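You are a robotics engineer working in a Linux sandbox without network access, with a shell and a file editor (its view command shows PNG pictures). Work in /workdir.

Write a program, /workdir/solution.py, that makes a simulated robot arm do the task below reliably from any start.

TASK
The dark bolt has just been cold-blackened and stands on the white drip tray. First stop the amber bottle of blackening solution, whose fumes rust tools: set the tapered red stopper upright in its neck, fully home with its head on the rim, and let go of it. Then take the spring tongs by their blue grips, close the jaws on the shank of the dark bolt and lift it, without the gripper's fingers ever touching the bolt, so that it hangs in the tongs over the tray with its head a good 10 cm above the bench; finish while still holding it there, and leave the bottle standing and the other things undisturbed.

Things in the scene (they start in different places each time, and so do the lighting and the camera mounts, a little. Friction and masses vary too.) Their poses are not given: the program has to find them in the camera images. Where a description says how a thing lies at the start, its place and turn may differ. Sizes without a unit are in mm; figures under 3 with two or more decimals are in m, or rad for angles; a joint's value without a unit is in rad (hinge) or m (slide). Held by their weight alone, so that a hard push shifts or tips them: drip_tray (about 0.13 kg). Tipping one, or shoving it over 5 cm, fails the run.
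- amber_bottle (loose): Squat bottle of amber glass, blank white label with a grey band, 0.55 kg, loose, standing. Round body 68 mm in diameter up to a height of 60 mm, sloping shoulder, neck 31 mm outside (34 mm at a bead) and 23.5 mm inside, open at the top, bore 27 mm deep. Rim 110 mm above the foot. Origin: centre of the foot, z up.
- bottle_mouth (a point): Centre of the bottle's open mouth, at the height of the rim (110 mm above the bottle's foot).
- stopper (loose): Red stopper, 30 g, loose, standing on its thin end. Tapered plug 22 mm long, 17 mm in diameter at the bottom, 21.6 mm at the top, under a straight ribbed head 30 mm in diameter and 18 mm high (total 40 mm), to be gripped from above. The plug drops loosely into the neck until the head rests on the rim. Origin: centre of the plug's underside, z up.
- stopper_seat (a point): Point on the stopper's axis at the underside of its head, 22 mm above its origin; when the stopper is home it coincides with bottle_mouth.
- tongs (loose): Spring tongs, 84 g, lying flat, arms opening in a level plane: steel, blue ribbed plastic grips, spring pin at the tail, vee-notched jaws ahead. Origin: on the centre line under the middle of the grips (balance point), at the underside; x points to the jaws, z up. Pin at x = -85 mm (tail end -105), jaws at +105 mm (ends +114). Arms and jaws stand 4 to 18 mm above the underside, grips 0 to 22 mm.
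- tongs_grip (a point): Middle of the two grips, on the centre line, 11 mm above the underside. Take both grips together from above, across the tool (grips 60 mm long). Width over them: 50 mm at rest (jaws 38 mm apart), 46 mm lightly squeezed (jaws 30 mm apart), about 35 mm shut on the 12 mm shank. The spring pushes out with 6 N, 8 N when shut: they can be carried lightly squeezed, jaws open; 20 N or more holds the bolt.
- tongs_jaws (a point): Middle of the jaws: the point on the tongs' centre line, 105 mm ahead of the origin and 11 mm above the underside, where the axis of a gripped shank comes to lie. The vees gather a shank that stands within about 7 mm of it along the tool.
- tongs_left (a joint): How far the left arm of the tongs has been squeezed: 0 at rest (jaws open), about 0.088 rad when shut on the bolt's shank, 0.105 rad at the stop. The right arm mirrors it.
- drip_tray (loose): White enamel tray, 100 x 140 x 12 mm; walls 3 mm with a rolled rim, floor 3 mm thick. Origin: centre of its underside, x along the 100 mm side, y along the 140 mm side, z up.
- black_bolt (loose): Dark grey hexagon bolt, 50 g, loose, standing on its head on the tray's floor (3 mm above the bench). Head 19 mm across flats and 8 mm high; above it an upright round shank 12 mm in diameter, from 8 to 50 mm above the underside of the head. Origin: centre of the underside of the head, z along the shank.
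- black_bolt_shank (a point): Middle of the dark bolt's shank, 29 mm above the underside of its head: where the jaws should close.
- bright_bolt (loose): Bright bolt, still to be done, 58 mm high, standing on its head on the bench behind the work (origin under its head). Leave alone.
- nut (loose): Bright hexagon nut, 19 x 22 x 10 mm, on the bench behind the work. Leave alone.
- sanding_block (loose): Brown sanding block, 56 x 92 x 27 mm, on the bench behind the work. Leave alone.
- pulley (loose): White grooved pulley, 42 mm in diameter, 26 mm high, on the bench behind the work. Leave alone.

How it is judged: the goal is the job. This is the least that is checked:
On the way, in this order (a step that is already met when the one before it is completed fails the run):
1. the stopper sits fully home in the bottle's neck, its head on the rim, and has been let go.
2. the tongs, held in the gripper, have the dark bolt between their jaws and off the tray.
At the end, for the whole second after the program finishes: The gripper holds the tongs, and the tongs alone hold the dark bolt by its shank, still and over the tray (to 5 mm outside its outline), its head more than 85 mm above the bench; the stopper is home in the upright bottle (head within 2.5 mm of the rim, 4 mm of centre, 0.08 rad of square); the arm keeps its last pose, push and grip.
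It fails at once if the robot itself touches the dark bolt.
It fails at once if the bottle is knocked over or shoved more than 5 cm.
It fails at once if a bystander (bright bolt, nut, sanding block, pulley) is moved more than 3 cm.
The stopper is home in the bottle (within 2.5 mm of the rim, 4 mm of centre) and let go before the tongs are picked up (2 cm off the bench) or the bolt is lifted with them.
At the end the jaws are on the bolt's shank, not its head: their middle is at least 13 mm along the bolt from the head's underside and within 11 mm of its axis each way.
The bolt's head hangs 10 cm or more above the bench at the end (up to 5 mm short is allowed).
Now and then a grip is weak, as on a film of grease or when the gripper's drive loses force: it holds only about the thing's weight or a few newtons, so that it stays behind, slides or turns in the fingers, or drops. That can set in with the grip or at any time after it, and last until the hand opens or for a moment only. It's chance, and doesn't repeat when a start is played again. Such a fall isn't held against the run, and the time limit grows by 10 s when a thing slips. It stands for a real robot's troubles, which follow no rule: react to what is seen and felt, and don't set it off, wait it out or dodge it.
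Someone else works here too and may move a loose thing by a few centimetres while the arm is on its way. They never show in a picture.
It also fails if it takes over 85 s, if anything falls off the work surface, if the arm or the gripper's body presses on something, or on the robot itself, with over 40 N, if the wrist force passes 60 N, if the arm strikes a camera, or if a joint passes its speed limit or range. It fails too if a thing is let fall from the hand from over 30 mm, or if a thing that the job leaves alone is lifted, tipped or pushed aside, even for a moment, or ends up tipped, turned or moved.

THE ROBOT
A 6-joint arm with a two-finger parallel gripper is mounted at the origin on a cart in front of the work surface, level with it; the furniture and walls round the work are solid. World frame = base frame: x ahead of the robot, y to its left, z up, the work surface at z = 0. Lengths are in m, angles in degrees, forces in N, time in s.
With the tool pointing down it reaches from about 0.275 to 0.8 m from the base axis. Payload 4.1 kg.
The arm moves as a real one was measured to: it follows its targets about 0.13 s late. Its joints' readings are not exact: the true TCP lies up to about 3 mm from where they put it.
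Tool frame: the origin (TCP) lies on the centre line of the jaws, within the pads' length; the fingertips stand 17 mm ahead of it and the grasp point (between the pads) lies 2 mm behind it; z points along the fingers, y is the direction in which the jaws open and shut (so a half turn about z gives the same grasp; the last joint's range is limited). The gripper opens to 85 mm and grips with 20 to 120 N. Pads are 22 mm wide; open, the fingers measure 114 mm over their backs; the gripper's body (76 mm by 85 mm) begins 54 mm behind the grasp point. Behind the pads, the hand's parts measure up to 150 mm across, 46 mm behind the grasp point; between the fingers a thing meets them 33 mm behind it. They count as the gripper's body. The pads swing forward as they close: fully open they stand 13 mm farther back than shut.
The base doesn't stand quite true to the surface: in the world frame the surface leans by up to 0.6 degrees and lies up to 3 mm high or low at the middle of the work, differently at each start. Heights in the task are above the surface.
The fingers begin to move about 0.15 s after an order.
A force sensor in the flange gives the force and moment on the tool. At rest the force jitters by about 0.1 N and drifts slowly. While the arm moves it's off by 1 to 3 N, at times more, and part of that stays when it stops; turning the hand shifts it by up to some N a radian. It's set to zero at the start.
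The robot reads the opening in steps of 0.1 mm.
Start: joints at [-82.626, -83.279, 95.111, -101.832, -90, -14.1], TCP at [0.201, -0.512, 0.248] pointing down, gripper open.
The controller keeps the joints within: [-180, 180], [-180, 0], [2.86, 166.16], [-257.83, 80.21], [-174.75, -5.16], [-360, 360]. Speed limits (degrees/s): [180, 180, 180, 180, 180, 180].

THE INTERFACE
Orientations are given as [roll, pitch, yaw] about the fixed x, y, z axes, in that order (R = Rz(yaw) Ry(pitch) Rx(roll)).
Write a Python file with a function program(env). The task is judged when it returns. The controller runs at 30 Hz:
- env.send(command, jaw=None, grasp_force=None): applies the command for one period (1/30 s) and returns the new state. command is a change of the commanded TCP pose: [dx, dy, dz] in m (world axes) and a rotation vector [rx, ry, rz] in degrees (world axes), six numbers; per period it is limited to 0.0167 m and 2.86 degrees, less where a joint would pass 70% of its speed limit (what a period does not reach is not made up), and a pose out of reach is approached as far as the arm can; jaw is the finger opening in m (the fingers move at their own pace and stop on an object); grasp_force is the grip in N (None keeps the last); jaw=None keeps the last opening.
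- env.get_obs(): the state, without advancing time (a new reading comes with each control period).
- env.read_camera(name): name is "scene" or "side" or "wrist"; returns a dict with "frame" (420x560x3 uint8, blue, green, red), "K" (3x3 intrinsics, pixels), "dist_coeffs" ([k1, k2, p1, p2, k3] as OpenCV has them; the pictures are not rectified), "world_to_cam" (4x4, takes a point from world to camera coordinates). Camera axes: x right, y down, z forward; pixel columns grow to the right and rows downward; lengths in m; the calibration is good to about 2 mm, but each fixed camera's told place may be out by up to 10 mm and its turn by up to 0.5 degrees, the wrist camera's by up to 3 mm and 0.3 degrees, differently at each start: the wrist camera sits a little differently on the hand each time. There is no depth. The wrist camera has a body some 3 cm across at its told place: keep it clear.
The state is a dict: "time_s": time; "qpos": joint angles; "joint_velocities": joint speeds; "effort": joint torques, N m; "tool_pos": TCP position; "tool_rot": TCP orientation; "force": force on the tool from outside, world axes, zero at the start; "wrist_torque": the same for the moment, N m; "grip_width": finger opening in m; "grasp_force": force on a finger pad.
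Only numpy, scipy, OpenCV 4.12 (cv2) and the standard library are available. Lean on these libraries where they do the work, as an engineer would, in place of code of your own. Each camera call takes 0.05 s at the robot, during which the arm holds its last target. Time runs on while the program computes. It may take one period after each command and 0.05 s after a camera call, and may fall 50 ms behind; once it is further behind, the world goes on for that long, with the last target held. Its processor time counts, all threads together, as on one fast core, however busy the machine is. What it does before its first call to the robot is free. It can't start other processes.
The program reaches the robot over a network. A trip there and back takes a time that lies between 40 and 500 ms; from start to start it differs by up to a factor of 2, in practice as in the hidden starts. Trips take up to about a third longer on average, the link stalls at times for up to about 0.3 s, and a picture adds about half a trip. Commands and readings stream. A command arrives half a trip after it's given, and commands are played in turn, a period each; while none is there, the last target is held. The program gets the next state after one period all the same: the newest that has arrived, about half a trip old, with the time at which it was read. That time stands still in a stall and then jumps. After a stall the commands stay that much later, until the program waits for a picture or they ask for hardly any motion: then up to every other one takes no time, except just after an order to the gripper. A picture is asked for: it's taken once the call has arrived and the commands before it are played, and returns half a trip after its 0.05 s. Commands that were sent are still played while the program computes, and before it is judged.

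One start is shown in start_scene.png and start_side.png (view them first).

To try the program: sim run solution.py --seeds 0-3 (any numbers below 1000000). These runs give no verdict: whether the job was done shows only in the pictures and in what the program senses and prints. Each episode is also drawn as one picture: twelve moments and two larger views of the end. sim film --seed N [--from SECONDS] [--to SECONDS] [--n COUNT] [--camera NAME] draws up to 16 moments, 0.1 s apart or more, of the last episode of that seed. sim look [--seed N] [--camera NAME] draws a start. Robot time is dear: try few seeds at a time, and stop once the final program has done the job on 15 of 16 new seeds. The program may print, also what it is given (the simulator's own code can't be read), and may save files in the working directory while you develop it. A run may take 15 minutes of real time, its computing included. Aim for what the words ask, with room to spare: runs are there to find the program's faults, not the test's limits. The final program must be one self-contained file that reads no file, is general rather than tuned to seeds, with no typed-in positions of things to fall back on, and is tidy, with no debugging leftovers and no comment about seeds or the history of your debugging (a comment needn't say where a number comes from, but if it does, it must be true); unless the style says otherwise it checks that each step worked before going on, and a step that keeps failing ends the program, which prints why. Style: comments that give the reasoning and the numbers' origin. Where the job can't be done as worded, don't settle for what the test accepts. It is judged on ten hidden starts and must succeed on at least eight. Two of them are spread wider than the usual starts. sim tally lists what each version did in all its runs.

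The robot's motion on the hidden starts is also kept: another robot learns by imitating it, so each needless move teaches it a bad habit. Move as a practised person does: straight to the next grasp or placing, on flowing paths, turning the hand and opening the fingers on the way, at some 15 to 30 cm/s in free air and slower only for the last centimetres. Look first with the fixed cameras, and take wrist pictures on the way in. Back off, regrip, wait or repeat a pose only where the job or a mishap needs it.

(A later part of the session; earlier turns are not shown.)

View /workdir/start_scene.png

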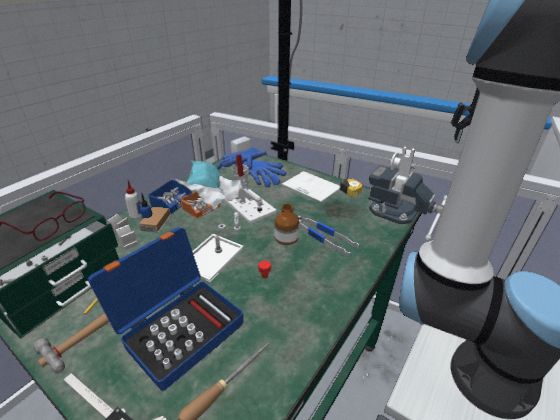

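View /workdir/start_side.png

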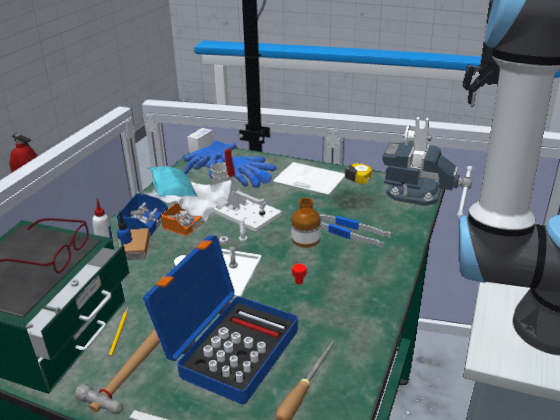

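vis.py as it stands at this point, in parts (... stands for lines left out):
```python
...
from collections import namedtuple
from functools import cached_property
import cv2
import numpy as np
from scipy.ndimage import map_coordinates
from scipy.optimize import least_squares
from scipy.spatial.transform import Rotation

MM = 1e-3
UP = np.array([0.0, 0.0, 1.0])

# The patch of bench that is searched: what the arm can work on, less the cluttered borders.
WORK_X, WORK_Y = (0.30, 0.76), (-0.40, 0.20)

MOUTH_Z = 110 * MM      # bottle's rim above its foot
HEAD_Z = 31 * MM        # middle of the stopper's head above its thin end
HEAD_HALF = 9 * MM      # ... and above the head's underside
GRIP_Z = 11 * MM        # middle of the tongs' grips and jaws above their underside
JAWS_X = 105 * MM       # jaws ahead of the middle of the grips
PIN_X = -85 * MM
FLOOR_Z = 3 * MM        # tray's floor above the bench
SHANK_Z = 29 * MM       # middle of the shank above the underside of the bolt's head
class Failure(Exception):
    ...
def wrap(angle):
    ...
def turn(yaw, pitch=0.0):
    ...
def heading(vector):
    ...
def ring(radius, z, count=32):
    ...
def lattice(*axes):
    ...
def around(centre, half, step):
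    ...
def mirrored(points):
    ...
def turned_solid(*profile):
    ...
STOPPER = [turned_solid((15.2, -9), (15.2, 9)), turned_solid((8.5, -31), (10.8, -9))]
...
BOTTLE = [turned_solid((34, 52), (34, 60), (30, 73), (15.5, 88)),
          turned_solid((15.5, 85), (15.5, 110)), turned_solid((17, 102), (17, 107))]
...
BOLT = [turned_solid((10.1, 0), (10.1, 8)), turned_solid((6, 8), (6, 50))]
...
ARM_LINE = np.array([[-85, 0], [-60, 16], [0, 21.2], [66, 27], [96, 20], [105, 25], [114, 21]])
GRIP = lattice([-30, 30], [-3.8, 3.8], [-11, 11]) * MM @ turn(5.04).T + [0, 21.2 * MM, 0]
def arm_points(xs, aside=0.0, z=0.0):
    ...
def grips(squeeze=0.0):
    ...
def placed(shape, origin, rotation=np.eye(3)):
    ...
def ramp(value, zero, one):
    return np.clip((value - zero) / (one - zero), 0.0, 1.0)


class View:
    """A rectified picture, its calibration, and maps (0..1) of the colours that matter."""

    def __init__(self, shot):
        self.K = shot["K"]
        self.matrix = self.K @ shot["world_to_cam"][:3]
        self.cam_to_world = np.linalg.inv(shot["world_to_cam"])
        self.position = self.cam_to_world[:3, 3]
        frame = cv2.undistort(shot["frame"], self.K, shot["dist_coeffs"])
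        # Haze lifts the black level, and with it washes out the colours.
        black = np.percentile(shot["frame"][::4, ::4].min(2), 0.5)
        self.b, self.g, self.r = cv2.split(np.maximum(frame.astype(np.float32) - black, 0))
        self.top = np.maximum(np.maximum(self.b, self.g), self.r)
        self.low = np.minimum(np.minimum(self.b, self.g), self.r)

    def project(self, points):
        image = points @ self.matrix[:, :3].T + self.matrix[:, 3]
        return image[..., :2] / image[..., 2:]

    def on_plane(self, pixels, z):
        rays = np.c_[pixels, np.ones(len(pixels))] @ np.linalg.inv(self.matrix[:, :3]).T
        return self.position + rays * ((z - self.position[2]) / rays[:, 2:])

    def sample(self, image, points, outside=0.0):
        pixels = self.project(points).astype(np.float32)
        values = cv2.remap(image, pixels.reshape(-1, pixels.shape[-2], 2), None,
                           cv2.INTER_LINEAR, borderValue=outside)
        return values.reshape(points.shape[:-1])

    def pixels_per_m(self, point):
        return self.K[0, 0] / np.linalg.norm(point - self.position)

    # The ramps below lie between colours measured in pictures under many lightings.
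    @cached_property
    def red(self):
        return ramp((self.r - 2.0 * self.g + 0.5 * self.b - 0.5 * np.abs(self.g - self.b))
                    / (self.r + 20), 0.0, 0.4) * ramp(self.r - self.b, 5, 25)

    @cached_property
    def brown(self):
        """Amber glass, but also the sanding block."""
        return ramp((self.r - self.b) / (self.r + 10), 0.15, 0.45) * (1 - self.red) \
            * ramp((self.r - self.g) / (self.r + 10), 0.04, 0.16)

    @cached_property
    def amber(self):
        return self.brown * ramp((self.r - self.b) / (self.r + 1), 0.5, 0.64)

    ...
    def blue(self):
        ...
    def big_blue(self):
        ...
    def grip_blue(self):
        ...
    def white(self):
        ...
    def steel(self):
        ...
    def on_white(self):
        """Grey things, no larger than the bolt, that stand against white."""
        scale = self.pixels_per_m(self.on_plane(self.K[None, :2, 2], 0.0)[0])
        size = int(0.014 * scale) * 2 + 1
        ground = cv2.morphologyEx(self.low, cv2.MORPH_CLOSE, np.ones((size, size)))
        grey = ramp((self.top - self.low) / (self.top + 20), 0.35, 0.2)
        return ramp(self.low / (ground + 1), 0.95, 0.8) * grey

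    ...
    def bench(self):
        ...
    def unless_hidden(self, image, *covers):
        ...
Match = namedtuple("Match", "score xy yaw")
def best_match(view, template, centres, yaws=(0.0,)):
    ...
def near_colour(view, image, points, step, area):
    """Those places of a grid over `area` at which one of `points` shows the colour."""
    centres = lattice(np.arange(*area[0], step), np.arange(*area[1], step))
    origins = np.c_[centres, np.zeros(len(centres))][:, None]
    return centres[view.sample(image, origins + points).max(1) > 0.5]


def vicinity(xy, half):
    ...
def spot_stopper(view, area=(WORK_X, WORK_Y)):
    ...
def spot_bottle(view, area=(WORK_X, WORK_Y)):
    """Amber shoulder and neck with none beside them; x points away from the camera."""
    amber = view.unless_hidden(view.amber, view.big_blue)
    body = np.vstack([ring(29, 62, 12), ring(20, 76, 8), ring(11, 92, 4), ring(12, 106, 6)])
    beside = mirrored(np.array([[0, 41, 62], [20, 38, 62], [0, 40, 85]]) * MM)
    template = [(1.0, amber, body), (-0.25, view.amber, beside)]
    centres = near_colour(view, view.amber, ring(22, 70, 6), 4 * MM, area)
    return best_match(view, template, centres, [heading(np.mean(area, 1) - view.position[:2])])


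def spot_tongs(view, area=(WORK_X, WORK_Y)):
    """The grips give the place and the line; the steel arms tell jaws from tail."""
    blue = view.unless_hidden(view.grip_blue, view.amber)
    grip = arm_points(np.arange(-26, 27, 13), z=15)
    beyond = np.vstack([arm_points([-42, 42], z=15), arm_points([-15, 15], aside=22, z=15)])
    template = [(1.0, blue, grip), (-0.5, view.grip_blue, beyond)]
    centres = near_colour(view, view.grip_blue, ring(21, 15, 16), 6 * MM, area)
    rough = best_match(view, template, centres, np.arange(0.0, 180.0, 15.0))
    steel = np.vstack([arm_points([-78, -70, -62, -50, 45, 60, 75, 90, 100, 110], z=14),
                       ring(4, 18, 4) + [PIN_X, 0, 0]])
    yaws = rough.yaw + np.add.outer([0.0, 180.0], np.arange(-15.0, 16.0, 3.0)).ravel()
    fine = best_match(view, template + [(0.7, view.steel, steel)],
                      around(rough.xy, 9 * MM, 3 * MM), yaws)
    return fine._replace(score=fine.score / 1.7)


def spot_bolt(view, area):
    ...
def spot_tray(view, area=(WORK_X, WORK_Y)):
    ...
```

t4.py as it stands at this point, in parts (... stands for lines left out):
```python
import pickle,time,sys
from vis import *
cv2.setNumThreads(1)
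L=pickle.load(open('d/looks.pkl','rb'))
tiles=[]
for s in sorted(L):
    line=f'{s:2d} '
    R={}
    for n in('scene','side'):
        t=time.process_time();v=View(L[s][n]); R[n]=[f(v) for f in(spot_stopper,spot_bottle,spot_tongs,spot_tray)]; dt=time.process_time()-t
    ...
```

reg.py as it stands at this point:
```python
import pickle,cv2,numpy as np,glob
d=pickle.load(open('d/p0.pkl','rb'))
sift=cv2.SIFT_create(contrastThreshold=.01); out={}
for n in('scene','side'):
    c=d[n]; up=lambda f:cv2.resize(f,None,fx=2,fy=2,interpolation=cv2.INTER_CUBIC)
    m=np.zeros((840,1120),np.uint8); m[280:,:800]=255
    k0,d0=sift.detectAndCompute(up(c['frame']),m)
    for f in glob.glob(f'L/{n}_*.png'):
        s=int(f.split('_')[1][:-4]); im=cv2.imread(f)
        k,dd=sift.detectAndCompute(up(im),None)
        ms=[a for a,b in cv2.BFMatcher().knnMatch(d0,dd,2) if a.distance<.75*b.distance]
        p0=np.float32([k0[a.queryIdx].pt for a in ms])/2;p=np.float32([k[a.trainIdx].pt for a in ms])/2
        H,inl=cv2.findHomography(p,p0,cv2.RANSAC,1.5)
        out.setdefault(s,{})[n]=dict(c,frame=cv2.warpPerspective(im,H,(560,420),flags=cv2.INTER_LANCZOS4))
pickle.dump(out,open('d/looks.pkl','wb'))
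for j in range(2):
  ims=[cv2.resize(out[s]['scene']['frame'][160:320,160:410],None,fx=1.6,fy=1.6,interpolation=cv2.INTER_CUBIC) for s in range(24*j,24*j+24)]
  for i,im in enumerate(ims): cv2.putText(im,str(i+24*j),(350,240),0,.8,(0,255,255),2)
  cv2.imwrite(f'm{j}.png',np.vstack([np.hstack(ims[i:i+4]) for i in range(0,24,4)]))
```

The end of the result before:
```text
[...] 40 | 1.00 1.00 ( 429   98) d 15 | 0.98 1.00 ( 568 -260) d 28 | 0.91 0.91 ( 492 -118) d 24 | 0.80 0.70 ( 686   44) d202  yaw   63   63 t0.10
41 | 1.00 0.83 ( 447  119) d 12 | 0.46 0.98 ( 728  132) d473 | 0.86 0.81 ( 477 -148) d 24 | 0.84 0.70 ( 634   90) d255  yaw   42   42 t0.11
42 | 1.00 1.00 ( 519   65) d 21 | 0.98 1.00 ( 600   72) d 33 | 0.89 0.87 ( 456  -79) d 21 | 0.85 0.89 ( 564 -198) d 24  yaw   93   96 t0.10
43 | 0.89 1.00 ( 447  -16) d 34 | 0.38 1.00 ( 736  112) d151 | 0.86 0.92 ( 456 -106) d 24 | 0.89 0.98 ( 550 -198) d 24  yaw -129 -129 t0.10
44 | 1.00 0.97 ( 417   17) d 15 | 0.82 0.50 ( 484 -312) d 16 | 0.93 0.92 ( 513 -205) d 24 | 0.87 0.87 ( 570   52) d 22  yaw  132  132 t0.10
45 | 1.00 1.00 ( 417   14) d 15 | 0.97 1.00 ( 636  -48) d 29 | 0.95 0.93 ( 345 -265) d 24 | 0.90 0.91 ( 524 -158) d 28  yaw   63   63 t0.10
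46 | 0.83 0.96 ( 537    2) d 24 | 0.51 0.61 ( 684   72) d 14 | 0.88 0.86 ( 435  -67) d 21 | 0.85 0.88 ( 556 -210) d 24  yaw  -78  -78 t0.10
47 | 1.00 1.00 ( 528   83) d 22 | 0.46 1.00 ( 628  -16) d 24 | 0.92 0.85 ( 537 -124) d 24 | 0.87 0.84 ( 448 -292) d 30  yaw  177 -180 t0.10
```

```bash
cd /workdir; python3 - <<'E'
import re
s=open('vis.py').read()
s=s.replace('''        return self.brown * ramp((self.r - self.b) / (self.r + 1), 0.5, 0.64)
''','''        """The glass is about as saturated as the picture's strongest colours; the block is not."""
        saturation = (self.top - self.low) / (self.top + 10)
        level = np.percentile(saturation[::3, ::3], 97)
        return self.brown * ramp(saturation / level, 0.72, 0.9)
''')
open('vis.py','w').write(s)
E
OMP_NUM_THREADS=1 python3 t4.py | cut -c1-3,32-62 | paste - - -
python3 - <<'E'
import pickle
from vis import *
L=pickle.load(open('d/looks.pkl','rb'))
rows=[np.hstack([cv2.imread(f'L/{n}_16.png') for n in('scene','side')]+[cv2.imread('L/side_4.png')])]
rows.append(np.hstack([cv2.merge([v.blue,v.amber,v.red])*255 for v in [View(L[s]['scene']) for s in(14,31,15)]]).astype(np.uint8))
rows.append(np.hstack([cv2.merge([v.white,v.bench,v.on_white])*255 for v in [View(L[s]['scene']) for s in(14,33,27)]]).astype(np.uint8))
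cv2.imwrite('m.png',np.vstack(rows))
E
```

View /workdir/m.png

```text
 0  | 0.75 0.94 ( 652   52) d 25 |	 1  | 1.00 1.00 ( 448 -108) d 28 |	 2  | 0.99 0.99 ( 492  -64) d 28 |
 3  | 0.84 0.86 ( 620 -280) d 28 |	 4  | 0.71 0.77 ( 476  -36) d 14 |	 5  | 0.85 0.88 ( 548 -260) d 28 |
 6  | 0.90 0.62 ( 688   60) d 28 |	 7  | 0.77 0.47 ( 576 -220) d351 |	 8  | 0.90 0.93 ( 568   20) d 25 |
 9  | 1.00 0.90 ( 452 -312) d 24 |	10  | 0.85 0.46 ( 508   68) d191 |	11  | 1.00 0.65 ( 548   56) d 28 |
12  | 0.52 1.00 ( 444 -244) d 13 |	13  | 0.78 0.84 ( 512 -304) d 36 |	14  | 0.51 0.97 ( 548 -232) d 24 |
15  | 0.67 0.50 ( 696   96) d 16 |	16  0 | 0.94 0.96 ( 540 -260) d 28	17  | 1.00 1.00 ( 448   12) d 28 |
18  | 0.68 0.92 ( 580 -272) d 36 |	19  | 0.88 0.90 ( 552 -260) d 28 |	20  | 0.91 0.87 ( 516 -260) d 28 |
21  | 0.99 1.00 ( 520  -28) d 28 |	22  | 0.50 0.57 ( 736  124) d326 |	23  | 0.96 1.00 ( 636   40) d 25 |
24  | 0.99 0.99 ( 492 -132) d 32 |	25  | 0.97 0.78 ( 576   28) d 32 |	26  | 0.99 0.91 ( 676   28) d 34 |
27  | 0.91 0.91 ( 636 -284) d 32 |	28  | 0.52 1.00 ( 608   -4) d 20 |	29  | 1.00 0.91 ( 520   44) d 20 |
30  | 0.98 0.86 ( 640   88) d 24 |	31  | 0.71 0.96 ( 592 -252) d 32 |	32  | 0.99 0.97 ( 428 -136) d 20 |
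33  | 0.53 0.57 ( 464 -312) d 40 |	34  | 0.85 0.69 ( 696   28) d 30 |	35  | 0.98 1.00 ( 476 -248) d 28 |
36  | 1.00 0.77 ( 680   32) d 20 |	37  | 0.61 0.62 ( 584 -132) d 20 |	38  | 1.00 1.00 ( 648  -12) d 28 |
39  | 0.81 0.76 ( 448 -312) d 40 |	40  | 0.98 0.99 ( 568 -260) d 28 |	41  | 0.56 0.94 ( 452 -244) d 20 |
42  | 0.99 1.00 ( 600   72) d 20 |	43  | 0.66 1.00 ( 648  -32) d 24 |	44  | 0.89 0.58 ( 484 -312) d 16 |
45  | 0.99 0.99 ( 632  -44) d 24 |	46  | 0.84 0.60 ( 692   68) d 16 |	47  | 0.71 0.99 ( 632  -24) d 24 |
```

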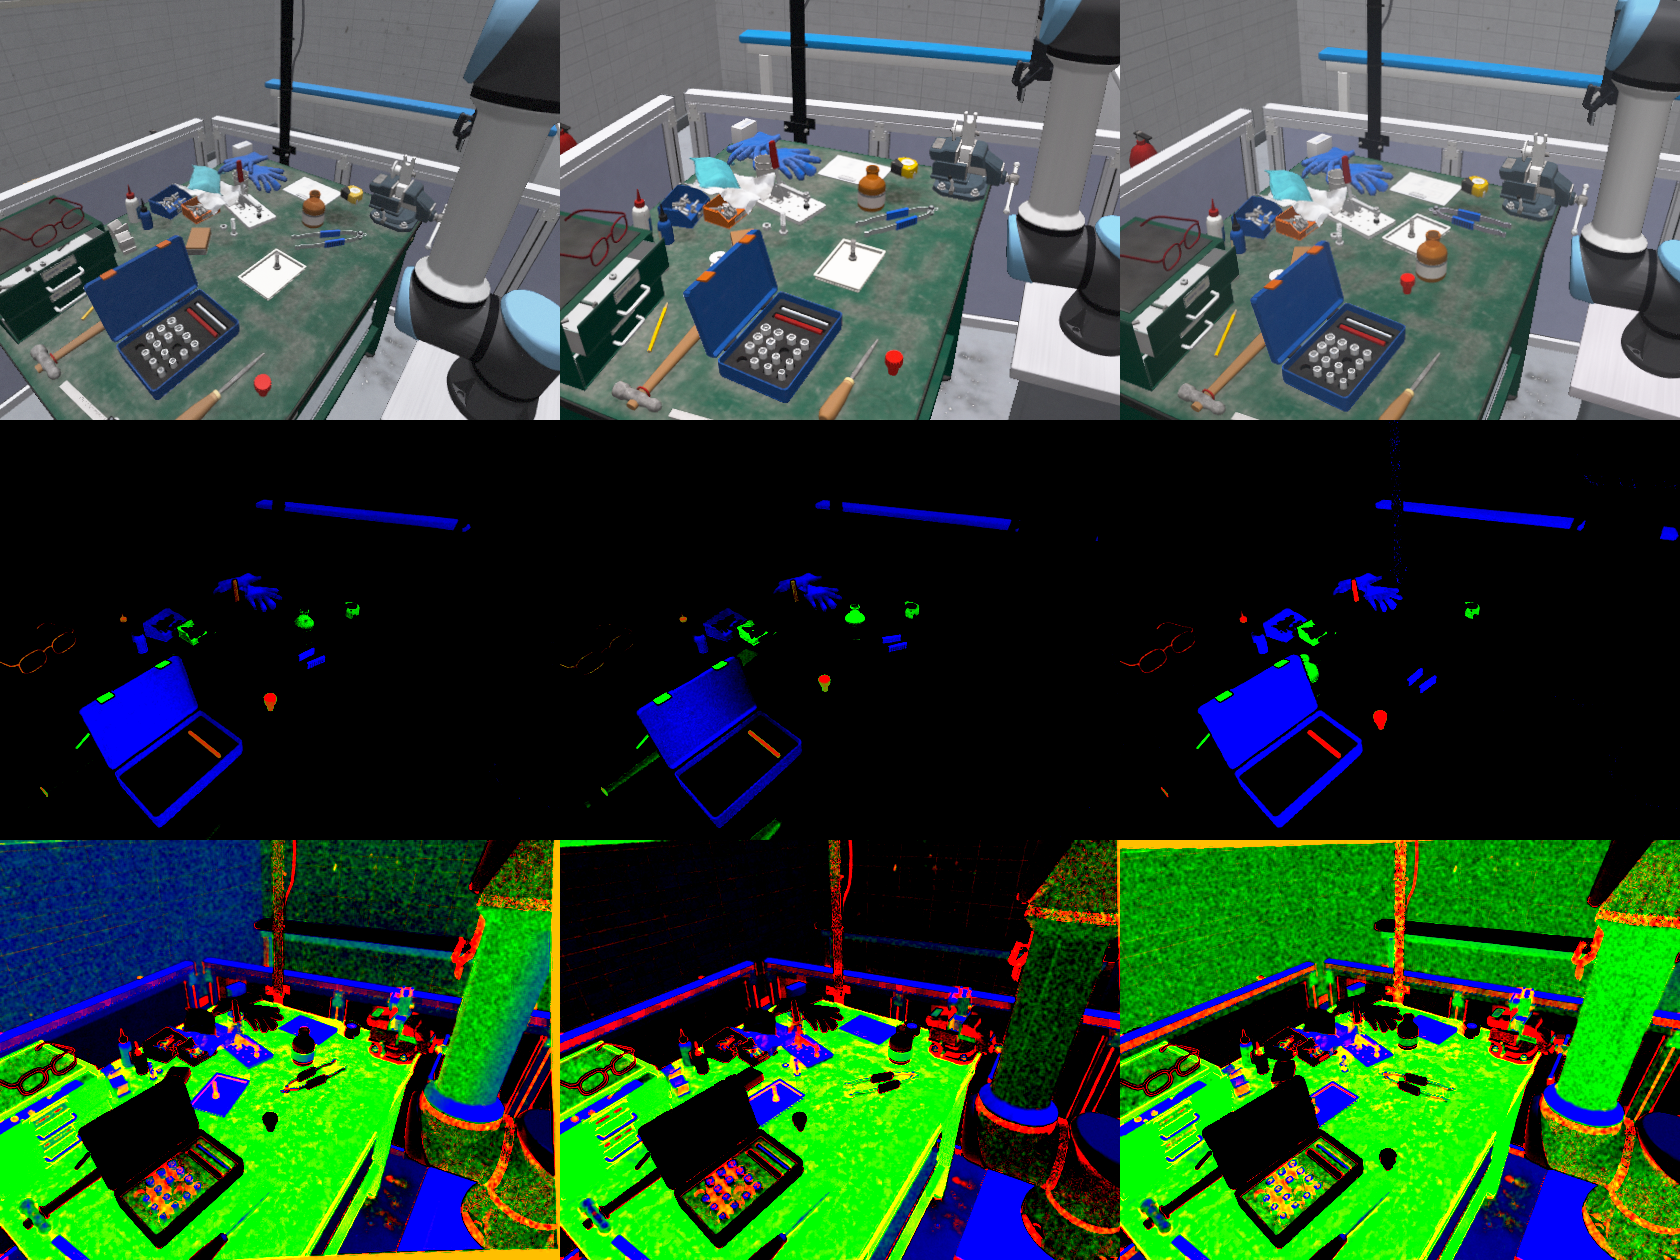

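```bash
cd /workdir; sed -i 's/flags=cv2.INTER_LANCZOS4/flags=cv2.INTER_LANCZOS4,borderMode=cv2.BORDER_REPLICATE/' reg.py; python3 reg.py
python3 - <<'E'
s=open('vis.py').read()
a=s.index("    # The ramps below lie"); b=s.index("    @cached_property\n    def big_blue")
s=s[:a]+'''    # The ramps below lie between colours measured under many lightings.  Hue is steady from
    # start to start, saturation is not, so the latter is only asked for leniently.
    @cached_property
    def saturation(self):
        return (self.top - self.low) / (self.top + 10)

    @cached_property
    def warm_hue(self):
        """0 for red, about 0.45 for amber, 1 for yellow, more for all other colours."""
        return np.abs(self.g - self.b) / np.maximum(self.r - self.low, 1e-3)

    @cached_property
    def red(self):
        return ramp(self.warm_hue, 0.28, 0.18) * ramp((self.r - self.g) / (self.r + 20), 0.2, 0.4)

    @cached_property
    def brown(self):
        """Amber glass, but also wood and the sanding block."""
        return ramp(self.warm_hue, 0.26, 0.36) * ramp(self.warm_hue, 0.8, 0.68) \\
            * ramp((self.r - self.b) / (self.r + 20), 0.15, 0.35)

    @cached_property
    def amber(self):
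        """The glass is nearly as saturated as the picture's strongest colours; wood is not."""
        level = np.percentile(self.saturation[::3, ::3], 97)
        return self.brown * ramp(self.saturation / level, 0.62, 0.85)

    @cached_property
    def blue(self):
        return ramp((self.b - self.r) / (self.b + 20), 0.25, 0.45) \\
            * ramp((self.b - self.g) / (self.b + 20), 0.1, 0.25)

'''+s[b:]
s=s.replace('''# The patch of bench that is searched: what the arm can work on, less the cluttered borders.
WORK_X, WORK_Y = (0.30, 0.76), (-0.40, 0.20)''','''# The search covers the bench as far as the arm can work on it with the tool pointing down.
WORK_X, WORK_Y = (0.27, 0.77), (-0.48, 0.48)''')
s=s.replace("grey = ramp((self.top - self.low) / (self.top + 20), 0.35, 0.2)\n        return ramp(self.low / (ground + 1), 0.95, 0.8) * grey","return ramp(self.low / (ground + 1), 0.95, 0.8) * ramp(self.saturation, 0.3, 0.18)")
s+='''

# ------------------------------------------------------------------------------ outline fits

Fit = namedtuple("Fit", "values support share")


def silhouette(view, shape, grow=0):
    image = np.zeros(view.r.shape, np.uint8)
    for part in shape:
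        cv2.fillConvexPoly(image, cv2.convexHull(np.rint(view.project(part)).astype(np.int32)), 1)
    return cv2.dilate(image, np.ones((2 * grow + 1, 2 * grow + 1))) > 0


def outline(view, colour, contrast, near, covered=False):
    """Sub-pixel points on the edge of the patches of `colour` that reach into the mask `near`.
    Edges made by the black fingers, by `covered` or by the picture's border are left out."""
    mask = cv2.morphologyEx((colour > 0.5).astype(np.uint8), cv2.MORPH_OPEN, np.ones((2, 2)))
    _, labels = cv2.connectedComponents(mask)
    mask = np.isin(labels, np.unique(labels[near & (mask > 0)])).astype(np.uint8)
    contours, _ = cv2.findContours(mask, cv2.RETR_EXTERNAL, cv2.CHAIN_APPROX_NONE)
    contours = [contour[::2, 0] for contour in contours if len(contour) > 20]
    if not contours:
        return np.zeros((0, 2))
    points = np.vstack(contours)
    soft = cv2.GaussianBlur(mask.astype(np.float32), (0, 0), 1.5)
    slope = np.stack([cv2.Sobel(soft, -1, *order)[points[:, 1], points[:, 0]]
                      for order in ((1, 0), (0, 1))], 1)
    outward = -slope / (np.linalg.norm(slope, axis=1, keepdims=True) + 1e-9)
    fingers = cv2.blur(view.top, (3, 3)) < 0.4 * np.median(view.top[::4, ::4])
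    foreign = np.pad((fingers | covered)[4:-4, 4:-4], 4, constant_values=True)
    steps = np.arange(-2.0, 3.01, 0.5)
    across = (points[:, None] + steps[:, None] * outward[:, None])[..., ::-1].transpose(2, 0, 1)
    own = ~map_coordinates(foreign, across[..., -1], order=0, mode="nearest")
    # A pixel on the edge mixes the two sides in proportion, so the area under the profile
    # gives the edge's place.
    profile = map_coordinates(contrast, across, order=1, mode="nearest")
    filled = np.clip((profile - profile[:, -1:]) / (profile[:, :1] - profile[:, -1:] + 1e-6), 0, 1)
    edge = points + (steps[0] + np.trapezoid(filled, steps, axis=1))[:, None] * outward
    return edge[own]


def edge_distance(view, shape, edge):
    """Signed distance in pixels from each edge point to the shape's outline."""
    distances = []
    for part in shape:
        pixels = view.project(part)
        hull = pixels[cv2.convexHull(pixels.astype(np.float32), returnPoints=False)[:, 0]]
        side = np.roll(hull, -1, 0) - hull
        normal = side[:, ::-1] * [1, -1] / (np.linalg.norm(side, axis=1, keepdims=True) + 1e-12)
        distances.append((edge @ normal.T - (hull * normal).sum(1)).max(1))
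    return np.min(distances, 0)


def fit_outline(view, edge, shape_at, guess, spread):
    """Fit the parameters of `shape_at` to the edge points, starting from `guess`, which is
    trusted to within `spread`.  Returns them with the number and share of points they explain."""
    guess, spread = np.asarray(guess, float), np.asarray(spread, float)
    if len(edge) < 12:
        return Fit(guess, 0, 0.0)

    def residuals(offset, tolerance):
        distance = edge_distance(view, shape_at(guess + offset * spread), edge)
        # Cauchy loss, on the edge points only: stray edges pull little.
        damped = np.sign(distance) * np.sqrt(np.log1p((distance / tolerance) ** 2))
        return np.r_[damped, offset]

    offset = np.zeros(len(guess))
    for tolerance in (6.0, 1.0):
        offset = least_squares(residuals, offset, args=(tolerance,), max_nfev=15, xtol=1e-3,
                               ftol=1e-4).x
    values = guess + offset * spread
    explained = np.abs(edge_distance(view, shape_at(values), edge)) < 1.5
    return Fit(values, int(explained.sum()), explained.mean())
'''
open('vis.py','w').write(s)
E
OMP_NUM_THREADS=1 python3 t4.py
cat > t5.py <<'E'
import pickle,time
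from vis import *
np.set_printoptions(suppress=True,precision=2)
out,log=pickle.load(open('d/p1.pkl','rb'))
D={t:c for t,c,o,p,y in out}
tiles=[]
def show(v,c,edge,shape):
    im=cv2.undistort(c['frame'],c['K'],c['dist_coeffs']); P=v.project(np.vstack(shape)); m=(P.max(0)+P.min(0))/2; r=np.ptp(P,axis=0).max()*.6; k=400/(2*r)
    im=cv2.warpAffine(im,np.array([[k,0,200-k*m[0]],[0,k,200-k*m[1]]]),(400,400),flags=cv2.INTER_CUBIC)
    for p in shape: cv2.polylines(im,[cv2.convexHull(np.int32(((v.project(p)-m)*k+200)*16))],True,(255,255,0),1,cv2.LINE_AA,4)
    for e in edge: cv2.circle(im,tuple(np.int32((e-m)*k+200)),1,(0,255,255),-1)
    tiles.append(im)
if __name__=='__main__':
  for kind,tags in (('s',['st1','st1b','st2','t1']),('b',['b1','b2']),('t',['t1','t2','b1']),('k',['over','tr1','tr2'])):
    for t in tags:
        t0=time.time(); v=View(D[t])
        if kind=='s': m=spot_stopper(v); g=[*m.xy,.031]; f=lambda p:placed(STOPPER,p); col,con=v.red,v.r-v.g; sp=[.02]*3
        if kind=='b': m=spot_bottle(v); g=[*m.xy,0]; f=lambda p:placed(BOTTLE,p); col,con=v.brown,v.r-v.b; sp=[.02]*3
        if kind=='t': m=spot_tongs(v); g=[*m.xy,.011,m.yaw]; f=lambda p:placed(grips(),p[:3],turn(p[3])); col,con=v.blue,v.b-v.g; sp=[.02]*3+[10]
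        if kind=='k': m=spot_bolt(v,vicinity([.45,-.26],.08)); g=[*m.xy,.003]; f=lambda p:placed(BOLT,p); col,con=v.on_white,v.low; sp=[.02]*3
        e=outline(v,col,con,silhouette(v,f(np.array(g)))); r=fit_outline(v,e,f,g,sp)
        print(kind,t,'%.2f'%m.score,m.xy*1e3,m.yaw,r.values*1e3,r[1:],'%.2f'%(time.time()-t0)); show(v,D[t],e,f(r.values))
  cv2.imwrite('m.png',np.vstack([np.hstack(tiles[i:i+4]) for i in(0,4,8)]))
E
OMP_NUM_THREADS=1 python3 t5.py
```

View /workdir/m.png

```text
Traceback (most recent call last):
  File "/workdir/t4.py", line 10, in <module>
    t=time.process_time();v=View(L[s][n]); R[n]=[f(v) for f in(spot_stopper,spot_bottle,spot_tongs,spot_tray)]; dt=time.process_time()-t
                                                 ~^^^
  File "/workdir/vis.py", line 256, in spot_stopper
    return best_match(view, template, near_colour(view, view.red, ring(1, 31, 1), 3 * MM, area))
                                      ~~~~~~~~~~~^^^^^^^^^^^^^^^^^^^^^^^^^^^^^^^^^^^^^^^^^^^^^^
  File "/workdir/vis.py", line 246, in near_colour
    return centres[view.sample(image, origins + points).max(1) > 0.5]
                   ~~~~~~~~~~~^^^^^^^^^^^^^^^^^^^^^^^^^
  File "/workdir/vis.py", line 143, in sample
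    values = cv2.remap(image, pixels.reshape(-1, pixels.shape[-2], 2), None,
cv2.error: OpenCV(4.12.0) /io/opencv/modules/imgproc/src/imgwarp.cpp:1713: error: (-215:Assertion failed) dst.cols < SHRT_MAX && dst.rows < SHRT_MAX && src.cols < SHRT_MAX && src.rows < SHRT_MAX in function 'remap'

Traceback (most recent call last):
  File "/workdir/t5.py", line 17, in <module>
    if kind=='s': m=spot_stopper(v); g=[*m.xy,.031]; f=lambda p:placed(STOPPER,p); col,con=v.red,v.r-v.g; sp=[.02]*3
                    ~~~~~~~~~~~~^^^
  File "/workdir/vis.py", line 256, in spot_stopper
    return best_match(view, template, near_colour(view, view.red, ring(1, 31, 1), 3 * MM, area))
                                      ~~~~~~~~~~~^^^^^^^^^^^^^^^^^^^^^^^^^^^^^^^^^^^^^^^^^^^^^^
  File "/workdir/vis.py", line 246, in near_colour
    return centres[view.sample(image, origins + points).max(1) > 0.5]
                   ~~~~~~~~~~~^^^^^^^^^^^^^^^^^^^^^^^^^
  File "/workdir/vis.py", line 143, in sample
    values = cv2.remap(image, pixels.reshape(-1, pixels.shape[-2], 2), None,
cv2.error: OpenCV(4.12.0) /io/opencv/modules/imgproc/src/imgwarp.cpp:1713: error: (-215:Assertion failed) dst.cols < SHRT_MAX && dst.rows < SHRT_MAX && src.cols < SHRT_MAX && src.rows < SHRT_MAX in function 'remap'
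```

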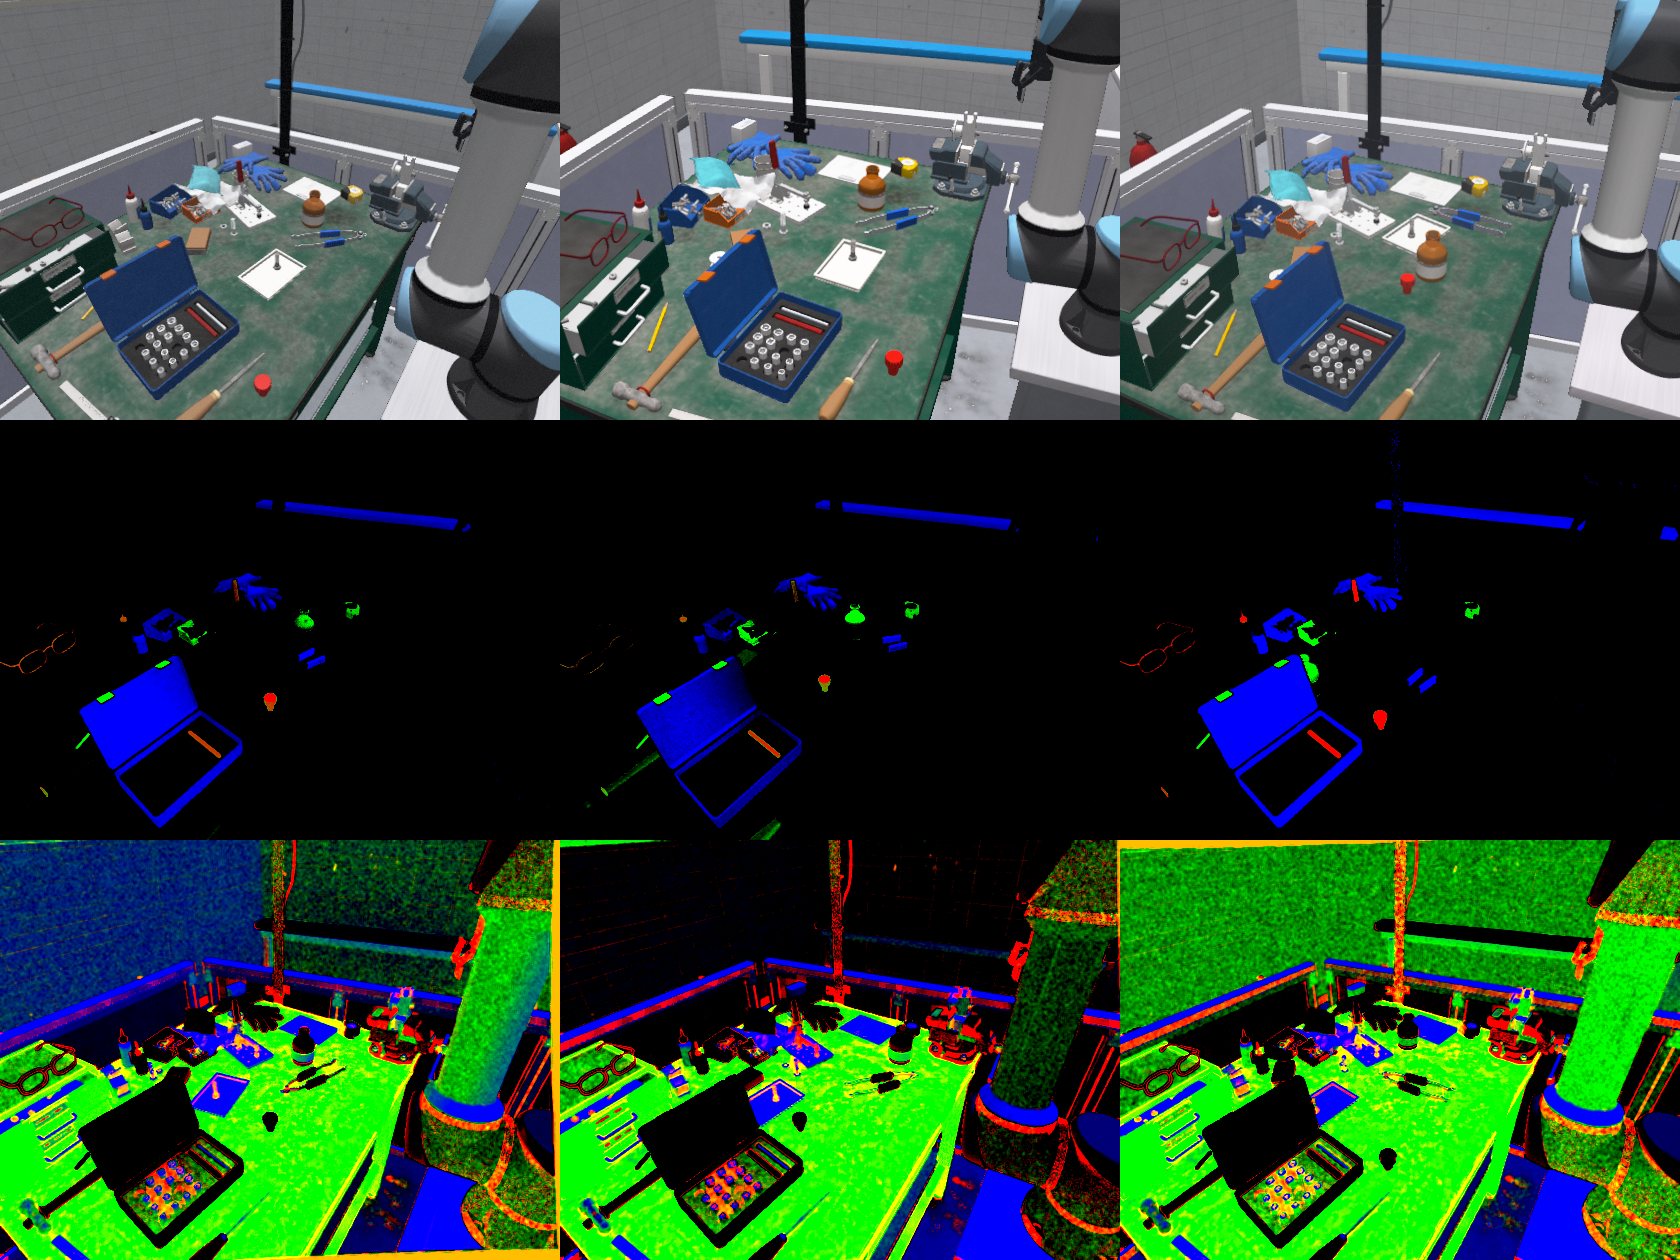

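```bash
cd /workdir; python3 - <<'E'
s=open('vis.py').read()
a=s.index("    def sample("); b=s.index("    def pixels_per_m")
s=s[:a]+'''    def sample(self, image, points):
        """Values of `image` where the points appear, 0 outside the picture."""
        pixels = self.project(points.reshape(-1, 3))
        return map_coordinates(image, pixels.T[::-1], order=1).reshape(points.shape[:-1])

'''+s[b:]
s=s.replace("centres = lattice(np.arange(*area[0], step), np.arange(*area[1], step))\n","centres = lattice(np.arange(*area[0], step), np.arange(*area[1], step))\n")
s=s.replace("ring(1, 31, 1), 3 * MM","ring(1, 31, 1), 4 * MM").replace("ring(22, 70, 6), 4 * MM","ring(22, 70, 4), 5 * MM").replace("ring(21, 15, 16), 6 * MM","ring(21, 15, 8), 6 * MM")
open('vis.py','w').write(s)
E
export OMP_NUM_THREADS=1; python3 t4.py; python3 t5.py
```

View /workdir/m.png

```text
 0 | 1.00 1.00 ( 442   12) d 20 | 0.90 0.96 ( 645   55) d 16 | 0.90 0.90 ( 540  -78) d 21 | 0.86 0.90 ( 442 -242) d 30  yaw   81   81 t0.15
 1 | 1.00 1.00 ( 534   80) d 20 | 1.00 0.99 ( 450 -110) d 30 | 0.80 0.54 ( 474 -237) d293 | 0.89 0.67 ( 664   44) d200  yaw   -3  117 t0.14
 2 | 1.00 1.00 ( 554   32) d 20 | 1.00 0.99 ( 495  -70) d 30 | 0.90 0.90 ( 420 -240) d 27 | 0.89 0.78 ( 546 -254) d 11  yaw   93   90 t0.17
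 3 | 1.00 1.00 ( 514   92) d 20 | 0.95 0.94 ( 620 -280) d 30 | 0.83 0.81 ( 492 -189) d 24 | 0.89 0.91 ( 442  -46) d 24  yaw -150 -150 t0.14
 4 | 1.00 1.00 ( 514   24) d 28 | 0.80 0.89 ( 485  -50) d 30 | 0.86 0.75 ( 483 -297) d 36 | 0.82 0.89 ( 584 -170) d 28  yaw  177 -114 t0.14
 5 | 1.00 1.00 ( 454   52) d 20 | 0.95 0.94 ( 545 -255) d 35 | 0.92 0.92 ( 462 -105) d 21 | 0.86 0.69 ( 656   48) d210  yaw -102 -102 t0.15
 6 | 1.00 1.00 ( 566   28) d 24 | 0.94 0.64 ( 685   65) d 20 | 0.89 0.90 ( 426 -213) d 27 | 0.85 0.87 ( 578 -124) d 24  yaw   69   72 t0.15
 7 | 1.00 1.00 ( 442   96) d 24 | 0.91 0.61 ( 575 -220) d 25 | 0.87 0.89 ( 462 -240) d 24 | 0.85 0.86 ( 534    2) d 18  yaw   57   57 t0.16
 8 | 1.00 1.00 ( 406  104) d 16 | 0.95 0.97 ( 570   20) d 32 | 0.93 0.78 ( 507  -78) d 21 | 0.87 0.91 ( 444 -248) d 24  yaw -174 -174 t0.17
 9 | 1.00 1.00 ( 514   20) d 24 | 1.00 0.98 ( 450 -310) d 25 | 0.91 0.88 ( 480 -210) d 24 | 0.87 0.86 ( 646  -12) d 24  yaw  -27  -27 t0.16
10 | 1.00 1.00 ( 434   96) d 20 | 0.97 0.45 ( 510   70) d 43 | 0.91 0.93 ( 378 -249) d 24 | 0.92 0.85 ( 528 -156) d 22  yaw   63   63 t0.15
11 | 1.00 1.00 ( 430   72) d 20 | 1.00 0.84 ( 545   60) d 21 | 0.95 0.95 ( 426 -108) d 27 | 0.93 0.87 ( 548 -114) d 20  yaw -111 -108 t0.19
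12 | 1.00 1.00 ( 530  -12) d 28 | 0.68 0.99 ( 440 -245) d 22 | 0.86 0.63 ( 438 -198) d 30 | 0.83 0.77 ( 658   20) d 29  yaw   21  -75 t0.14
13 | 1.00 1.00 ( 538   12) d 20 | 0.92 0.96 ( 510 -300) d 30 | 0.92 0.96 ( 420 -120) d 21 | 0.86 0.81 ( 634   26) d 20  yaw   60   60 t0.14
14 | 1.00 1.00 ( 482   32) d 28 | 0.65 0.98 ( 550 -235) d 21 | 0.89 0.90 ( 486 -168) d 24 | 0.91 0.79 ( 666   26) d 14  yaw -108 -108 t0.22
15 | 1.00 1.00 ( 466   96) d 16 | 0.69 0.48 ( 695   95) d140 | 0.94 0.91 ( 468  -84) d 31 | 0.88 0.92 ( 564 -128) d 24  yaw  -99  -96 t0.20
16 | 1.00 1.00 ( 338  240) d 12 | 0.96 0.99 ( 540 -260) d 35 | 0.88 0.91 ( 453 -225) d 21 | 0.86 0.89 ( 510  -36) d 26  yaw   45   45 t0.15
17 | 1.00 1.00 ( 462  120) d 24 | 1.00 1.00 ( 445   15) d 25 | 0.90 0.84 ( 456 -159) d 21 | 0.84 0.87 ( 554 -226) d 26  yaw   57   60 t0.15
18 | 1.00 1.00 ( 534   80) d 24 | 0.79 0.97 ( 580 -270) d 35 | 0.86 0.84 ( 504  -99) d 24 | 0.94 0.70 ( 690   24) d182  yaw   39   39 t0.14
19 | 1.00 1.00 ( 490   92) d 20 | 0.96 0.96 ( 550 -260) d 30 | 0.90 0.89 ( 459 -225) d 21 | 0.87 0.88 ( 592  -48) d 22  yaw  -84  -84 t0.15
20 | 1.00 1.00 ( 462  -32) d 24 | 0.97 0.96 ( 515 -260) d 30 | 0.97 0.95 ( 393 -261) d 24 | 0.92 0.90 ( 576  -48) d 24  yaw   81   81 t0.15
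21 | 1.00 1.00 ( 482   60) d 16 | 1.00 1.00 ( 520  -30) d 20 | 0.92 0.90 ( 408 -132) d 18 | 0.84 0.81 ( 508 -224) d 24  yaw   90   93 t0.16
22 | 1.00 1.00 ( 546  -32) d 24 | 0.53 0.64 ( 545 -170) d 18 | 0.92 0.91 ( 453 -171) d 21 | 0.85 0.85 ( 640    4) d 24  yaw -102 -102 t0.14
23 | 1.00 1.00 ( 498   56) d 20 | 0.99 1.00 ( 635   40) d 32 | 0.91 0.93 ( 429 -225) d 27 | 0.85 0.91 ( 568 -120) d 22  yaw  -63  -63 t0.18
24 | 1.00 1.00 ( 486  112) d 20 | 0.99 1.00 ( 490 -130) d 25 | 0.78 0.52 ( 486 -249) d 27 | 0.87 0.92 ( 656  -28) d 22  yaw  174   75 t0.16
25 | 1.00 1.00 ( 446   44) d 28 | 1.00 0.92 ( 575   30) d 30 | 0.92 0.93 ( 423 -186) d 24 | 0.86 0.85 ( 540 -148) d 24  yaw   90   90 t0.16
26 | 1.00 1.00 ( 502   32) d 20 | 0.99 0.91 ( 675   30) d 27 | 0.94 0.62 ( 552  -66) d 30 | 0.90 0.90 ( 504 -202) d 24  yaw -162  123 t0.15
27 | 1.00 1.00 ( 422  132) d 12 | 0.96 0.97 ( 640 -290) d 40 | 0.90 0.63 ( 522 -126) d 33 | 0.76 0.68 ( 688 -184) d 25  yaw -174  -96 t0.13
28 | 1.00 1.00 ( 430   48) d 20 | 0.65 1.00 ( 605   -5) d 25 | 0.93 0.94 ( 504  -42) d 18 | 0.83 0.90 ( 476 -270) d 28  yaw   69   69 t0.15
29 | 1.00 1.00 ( 414   28) d 20 | 1.00 0.98 ( 520   45) d 20 | 0.94 0.90 ( 384 -243) d 27 | 0.86 0.86 ( 520 -198) d 28  yaw   90   93 t0.22
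30 | 1.00 1.00 ( 510  -16) d 24 | 0.99 0.86 ( 635   90) d 20 | 0.96 0.94 ( 525  -99) d 21 | 0.91 0.84 ( 512 -230) d 26  yaw  156  156 t0.15
31 | 1.00 1.00 ( 530   -8) d 24 | 0.77 0.98 ( 590 -250) d 35 | 0.82 0.87 ( 468 -273) d 21 | 0.90 0.78 ( 678    8) d 29  yaw   48   51 t0.14
32 | 1.00 1.00 ( 554   32) d 24 | 1.00 0.99 ( 430 -140) d 35 | 0.79 0.71 ( 504 -207) d 24 | 0.88 0.83 ( 642  -14) d 26  yaw   57   57 t0.17
33 | 1.00 1.00 ( 542   76) d 20 | 0.68 0.70 ( 460 -300) d 25 | 0.87 0.87 ( 450 -183) d 21 | 0.79 0.76 ( 660   32) d 25  yaw   51   54 t0.14
34 | 1.00 1.00 ( 522   76) d 24 | 0.91 0.72 ( 695   30) d 27 | 0.85 0.84 ( 405 -213) d 24 | 0.84 0.85 ( 564  -48) d 24  yaw -117 -114 t0.14
35 | 1.00 1.00 ( 450   84) d 20 | 0.99 1.00 ( 475 -245) d 30 | 0.92 0.91 ( 384 -216) d 33 | 0.89 0.92 ( 578  -16) d 22  yaw -111 -108 t0.16
36 | 1.00 1.00 ( 550   92) d 20 | 1.00 0.82 ( 680   30) d 21 | 0.92 0.90 ( 489  -99) d 21 | 0.86 0.85 ( 554 -228) d 28  yaw   48   51 t0.14
37 | 1.00 1.00 ( 534   52) d 28 | 0.70 0.75 ( 590 -145) d 20 | 0.92 0.94 ( 459 -177) d 21 | 0.87 0.83 ( 652   -8) d 25  yaw   63   63 t0.15
38 | 1.00 1.00 ( 470  112) d 16 | 1.00 1.00 ( 650  -10) d 30 | 0.91 0.92 ( 384 -228) d 21 | 0.86 0.88 ( 538 -194) d 32  yaw -111 -111 t0.14
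39 | 1.00 1.00 ( 474   32) d 24 | 0.93 0.89 ( 445 -305) d 21 | 0.94 0.89 ( 489 -144) d 24 | 0.84 0.70 ( 684   30) d186  yaw   36   36 t0.14
40 | 1.00 1.00 ( 430   92) d 20 | 0.98 0.98 ( 570 -260) d 30 | 0.91 0.91 ( 492 -117) d 24 | 0.80 0.70 ( 686   44) d202  yaw   63   63 t0.13
41 | 1.00 1.00 ( 446  120) d 12 | 0.65 0.99 ( 460 -270) d 11 | 0.85 0.80 ( 477 -147) d 21 | 0.84 0.70 ( 634   90) d255  yaw   42   42 t0.13
42 | 1.00 1.00 ( 518   68) d 16 | 1.00 1.00 ( 600   70) d 25 | 0.89 0.88 ( 456  -78) d 21 | 0.85 0.89 ( 562 -194) d 20  yaw   93   96 t0.15
43 | 1.00 1.00 ( 442  -12) d 24 | 0.77 1.00 ( 660  -45) d 35 | 0.88 0.90 ( 456 -105) d 24 | 0.89 0.98 ( 550 -198) d 24  yaw -129 -129 t0.15
44 | 1.00 1.00 ( 414   20) d 20 | 0.93 0.70 ( 485 -315) d 21 | 0.93 0.91 ( 513 -204) d 24 | 0.87 0.88 ( 570   52) d 22  yaw  132  132 t0.15
45 | 1.00 1.00 ( 418   12) d 28 | 0.99 1.00 ( 630  -45) d 20 | 0.96 0.94 ( 342 -267) d 25 | 0.89 0.91 ( 524 -158) d 28  yaw   63   63 t0.18
46 | 1.00 1.00 ( 534    4) d 24 | 0.90 0.58 ( 695   65) d 20 | 0.88 0.86 ( 435  -69) d 21 | 0.85 0.88 ( 556 -210) d 24  yaw  -78  -78 t0.15
47 | 1.00 1.00 ( 526   84) d 20 | 0.87 1.00 ( 630  -20) d 25 | 0.90 0.85 ( 537 -123) d 24 | 0.88 0.84 ( 448 -292) d 30  yaw  177 -180 t0.15
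s st1 1.00 [446.  12.] 0.0 [446.6   15.54  26.32] (80, np.float64(0.9195402298850575)) 0.05
s st1b 1.00 [446.  12.] 0.0 [446.72  15.38  26.71] (82, np.float64(0.9425287356321839)) 0.03
s st2 1.00 [446.  12.] 0.0 [446.6   15.32  28.  ] (97, np.float64(0.8818181818181818)) 0.03
s t1 1.00 [446.  12.] 0.0 [446.61  14.18  25.45] (84, np.float64(0.9333333333333333)) 0.03
b b1 1.00 [655.  55.] -173.832437947181 [655.52  55.57   3.09] (157, np.float64(1.0)) 0.04
b b2 1.00 [660.  55.] -173.65149473581087 [655.66  55.34   2.88] (182, np.float64(1.0)) 0.04
t t1 0.78 [540. -69.] 81.0 [  542.09   -70.69    11.18 82052.59] (186, np.float64(0.9207920792079208)) 0.07
t t2 0.73 [543. -69.] 84.0 [  542.59   -70.31    11.89 83003.58] (208, np.float64(0.7098976109215017)) 0.10
t b1 0.47 [576. 186.] 351.0 [   595.69    163.57     63.77 358379.54] (47, np.float64(0.22065727699530516)) 0.08
k over 1.00 [ 446. -234.] -117.92218028232529 [ 447.28 -236.31   -4.01] (36, np.float64(1.0)) 0.03
k tr1 1.00 [ 446. -234.] 61.57821145978527 [ 448.81 -232.19   -5.06] (52, np.float64(0.9811320754716981)) 0.04
k tr2 1.00 [ 446. -236.] 59.51432492963903 [ 448.5  -232.03   -3.  ] (68, np.float64(0.9577464788732394)) 0.04
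```

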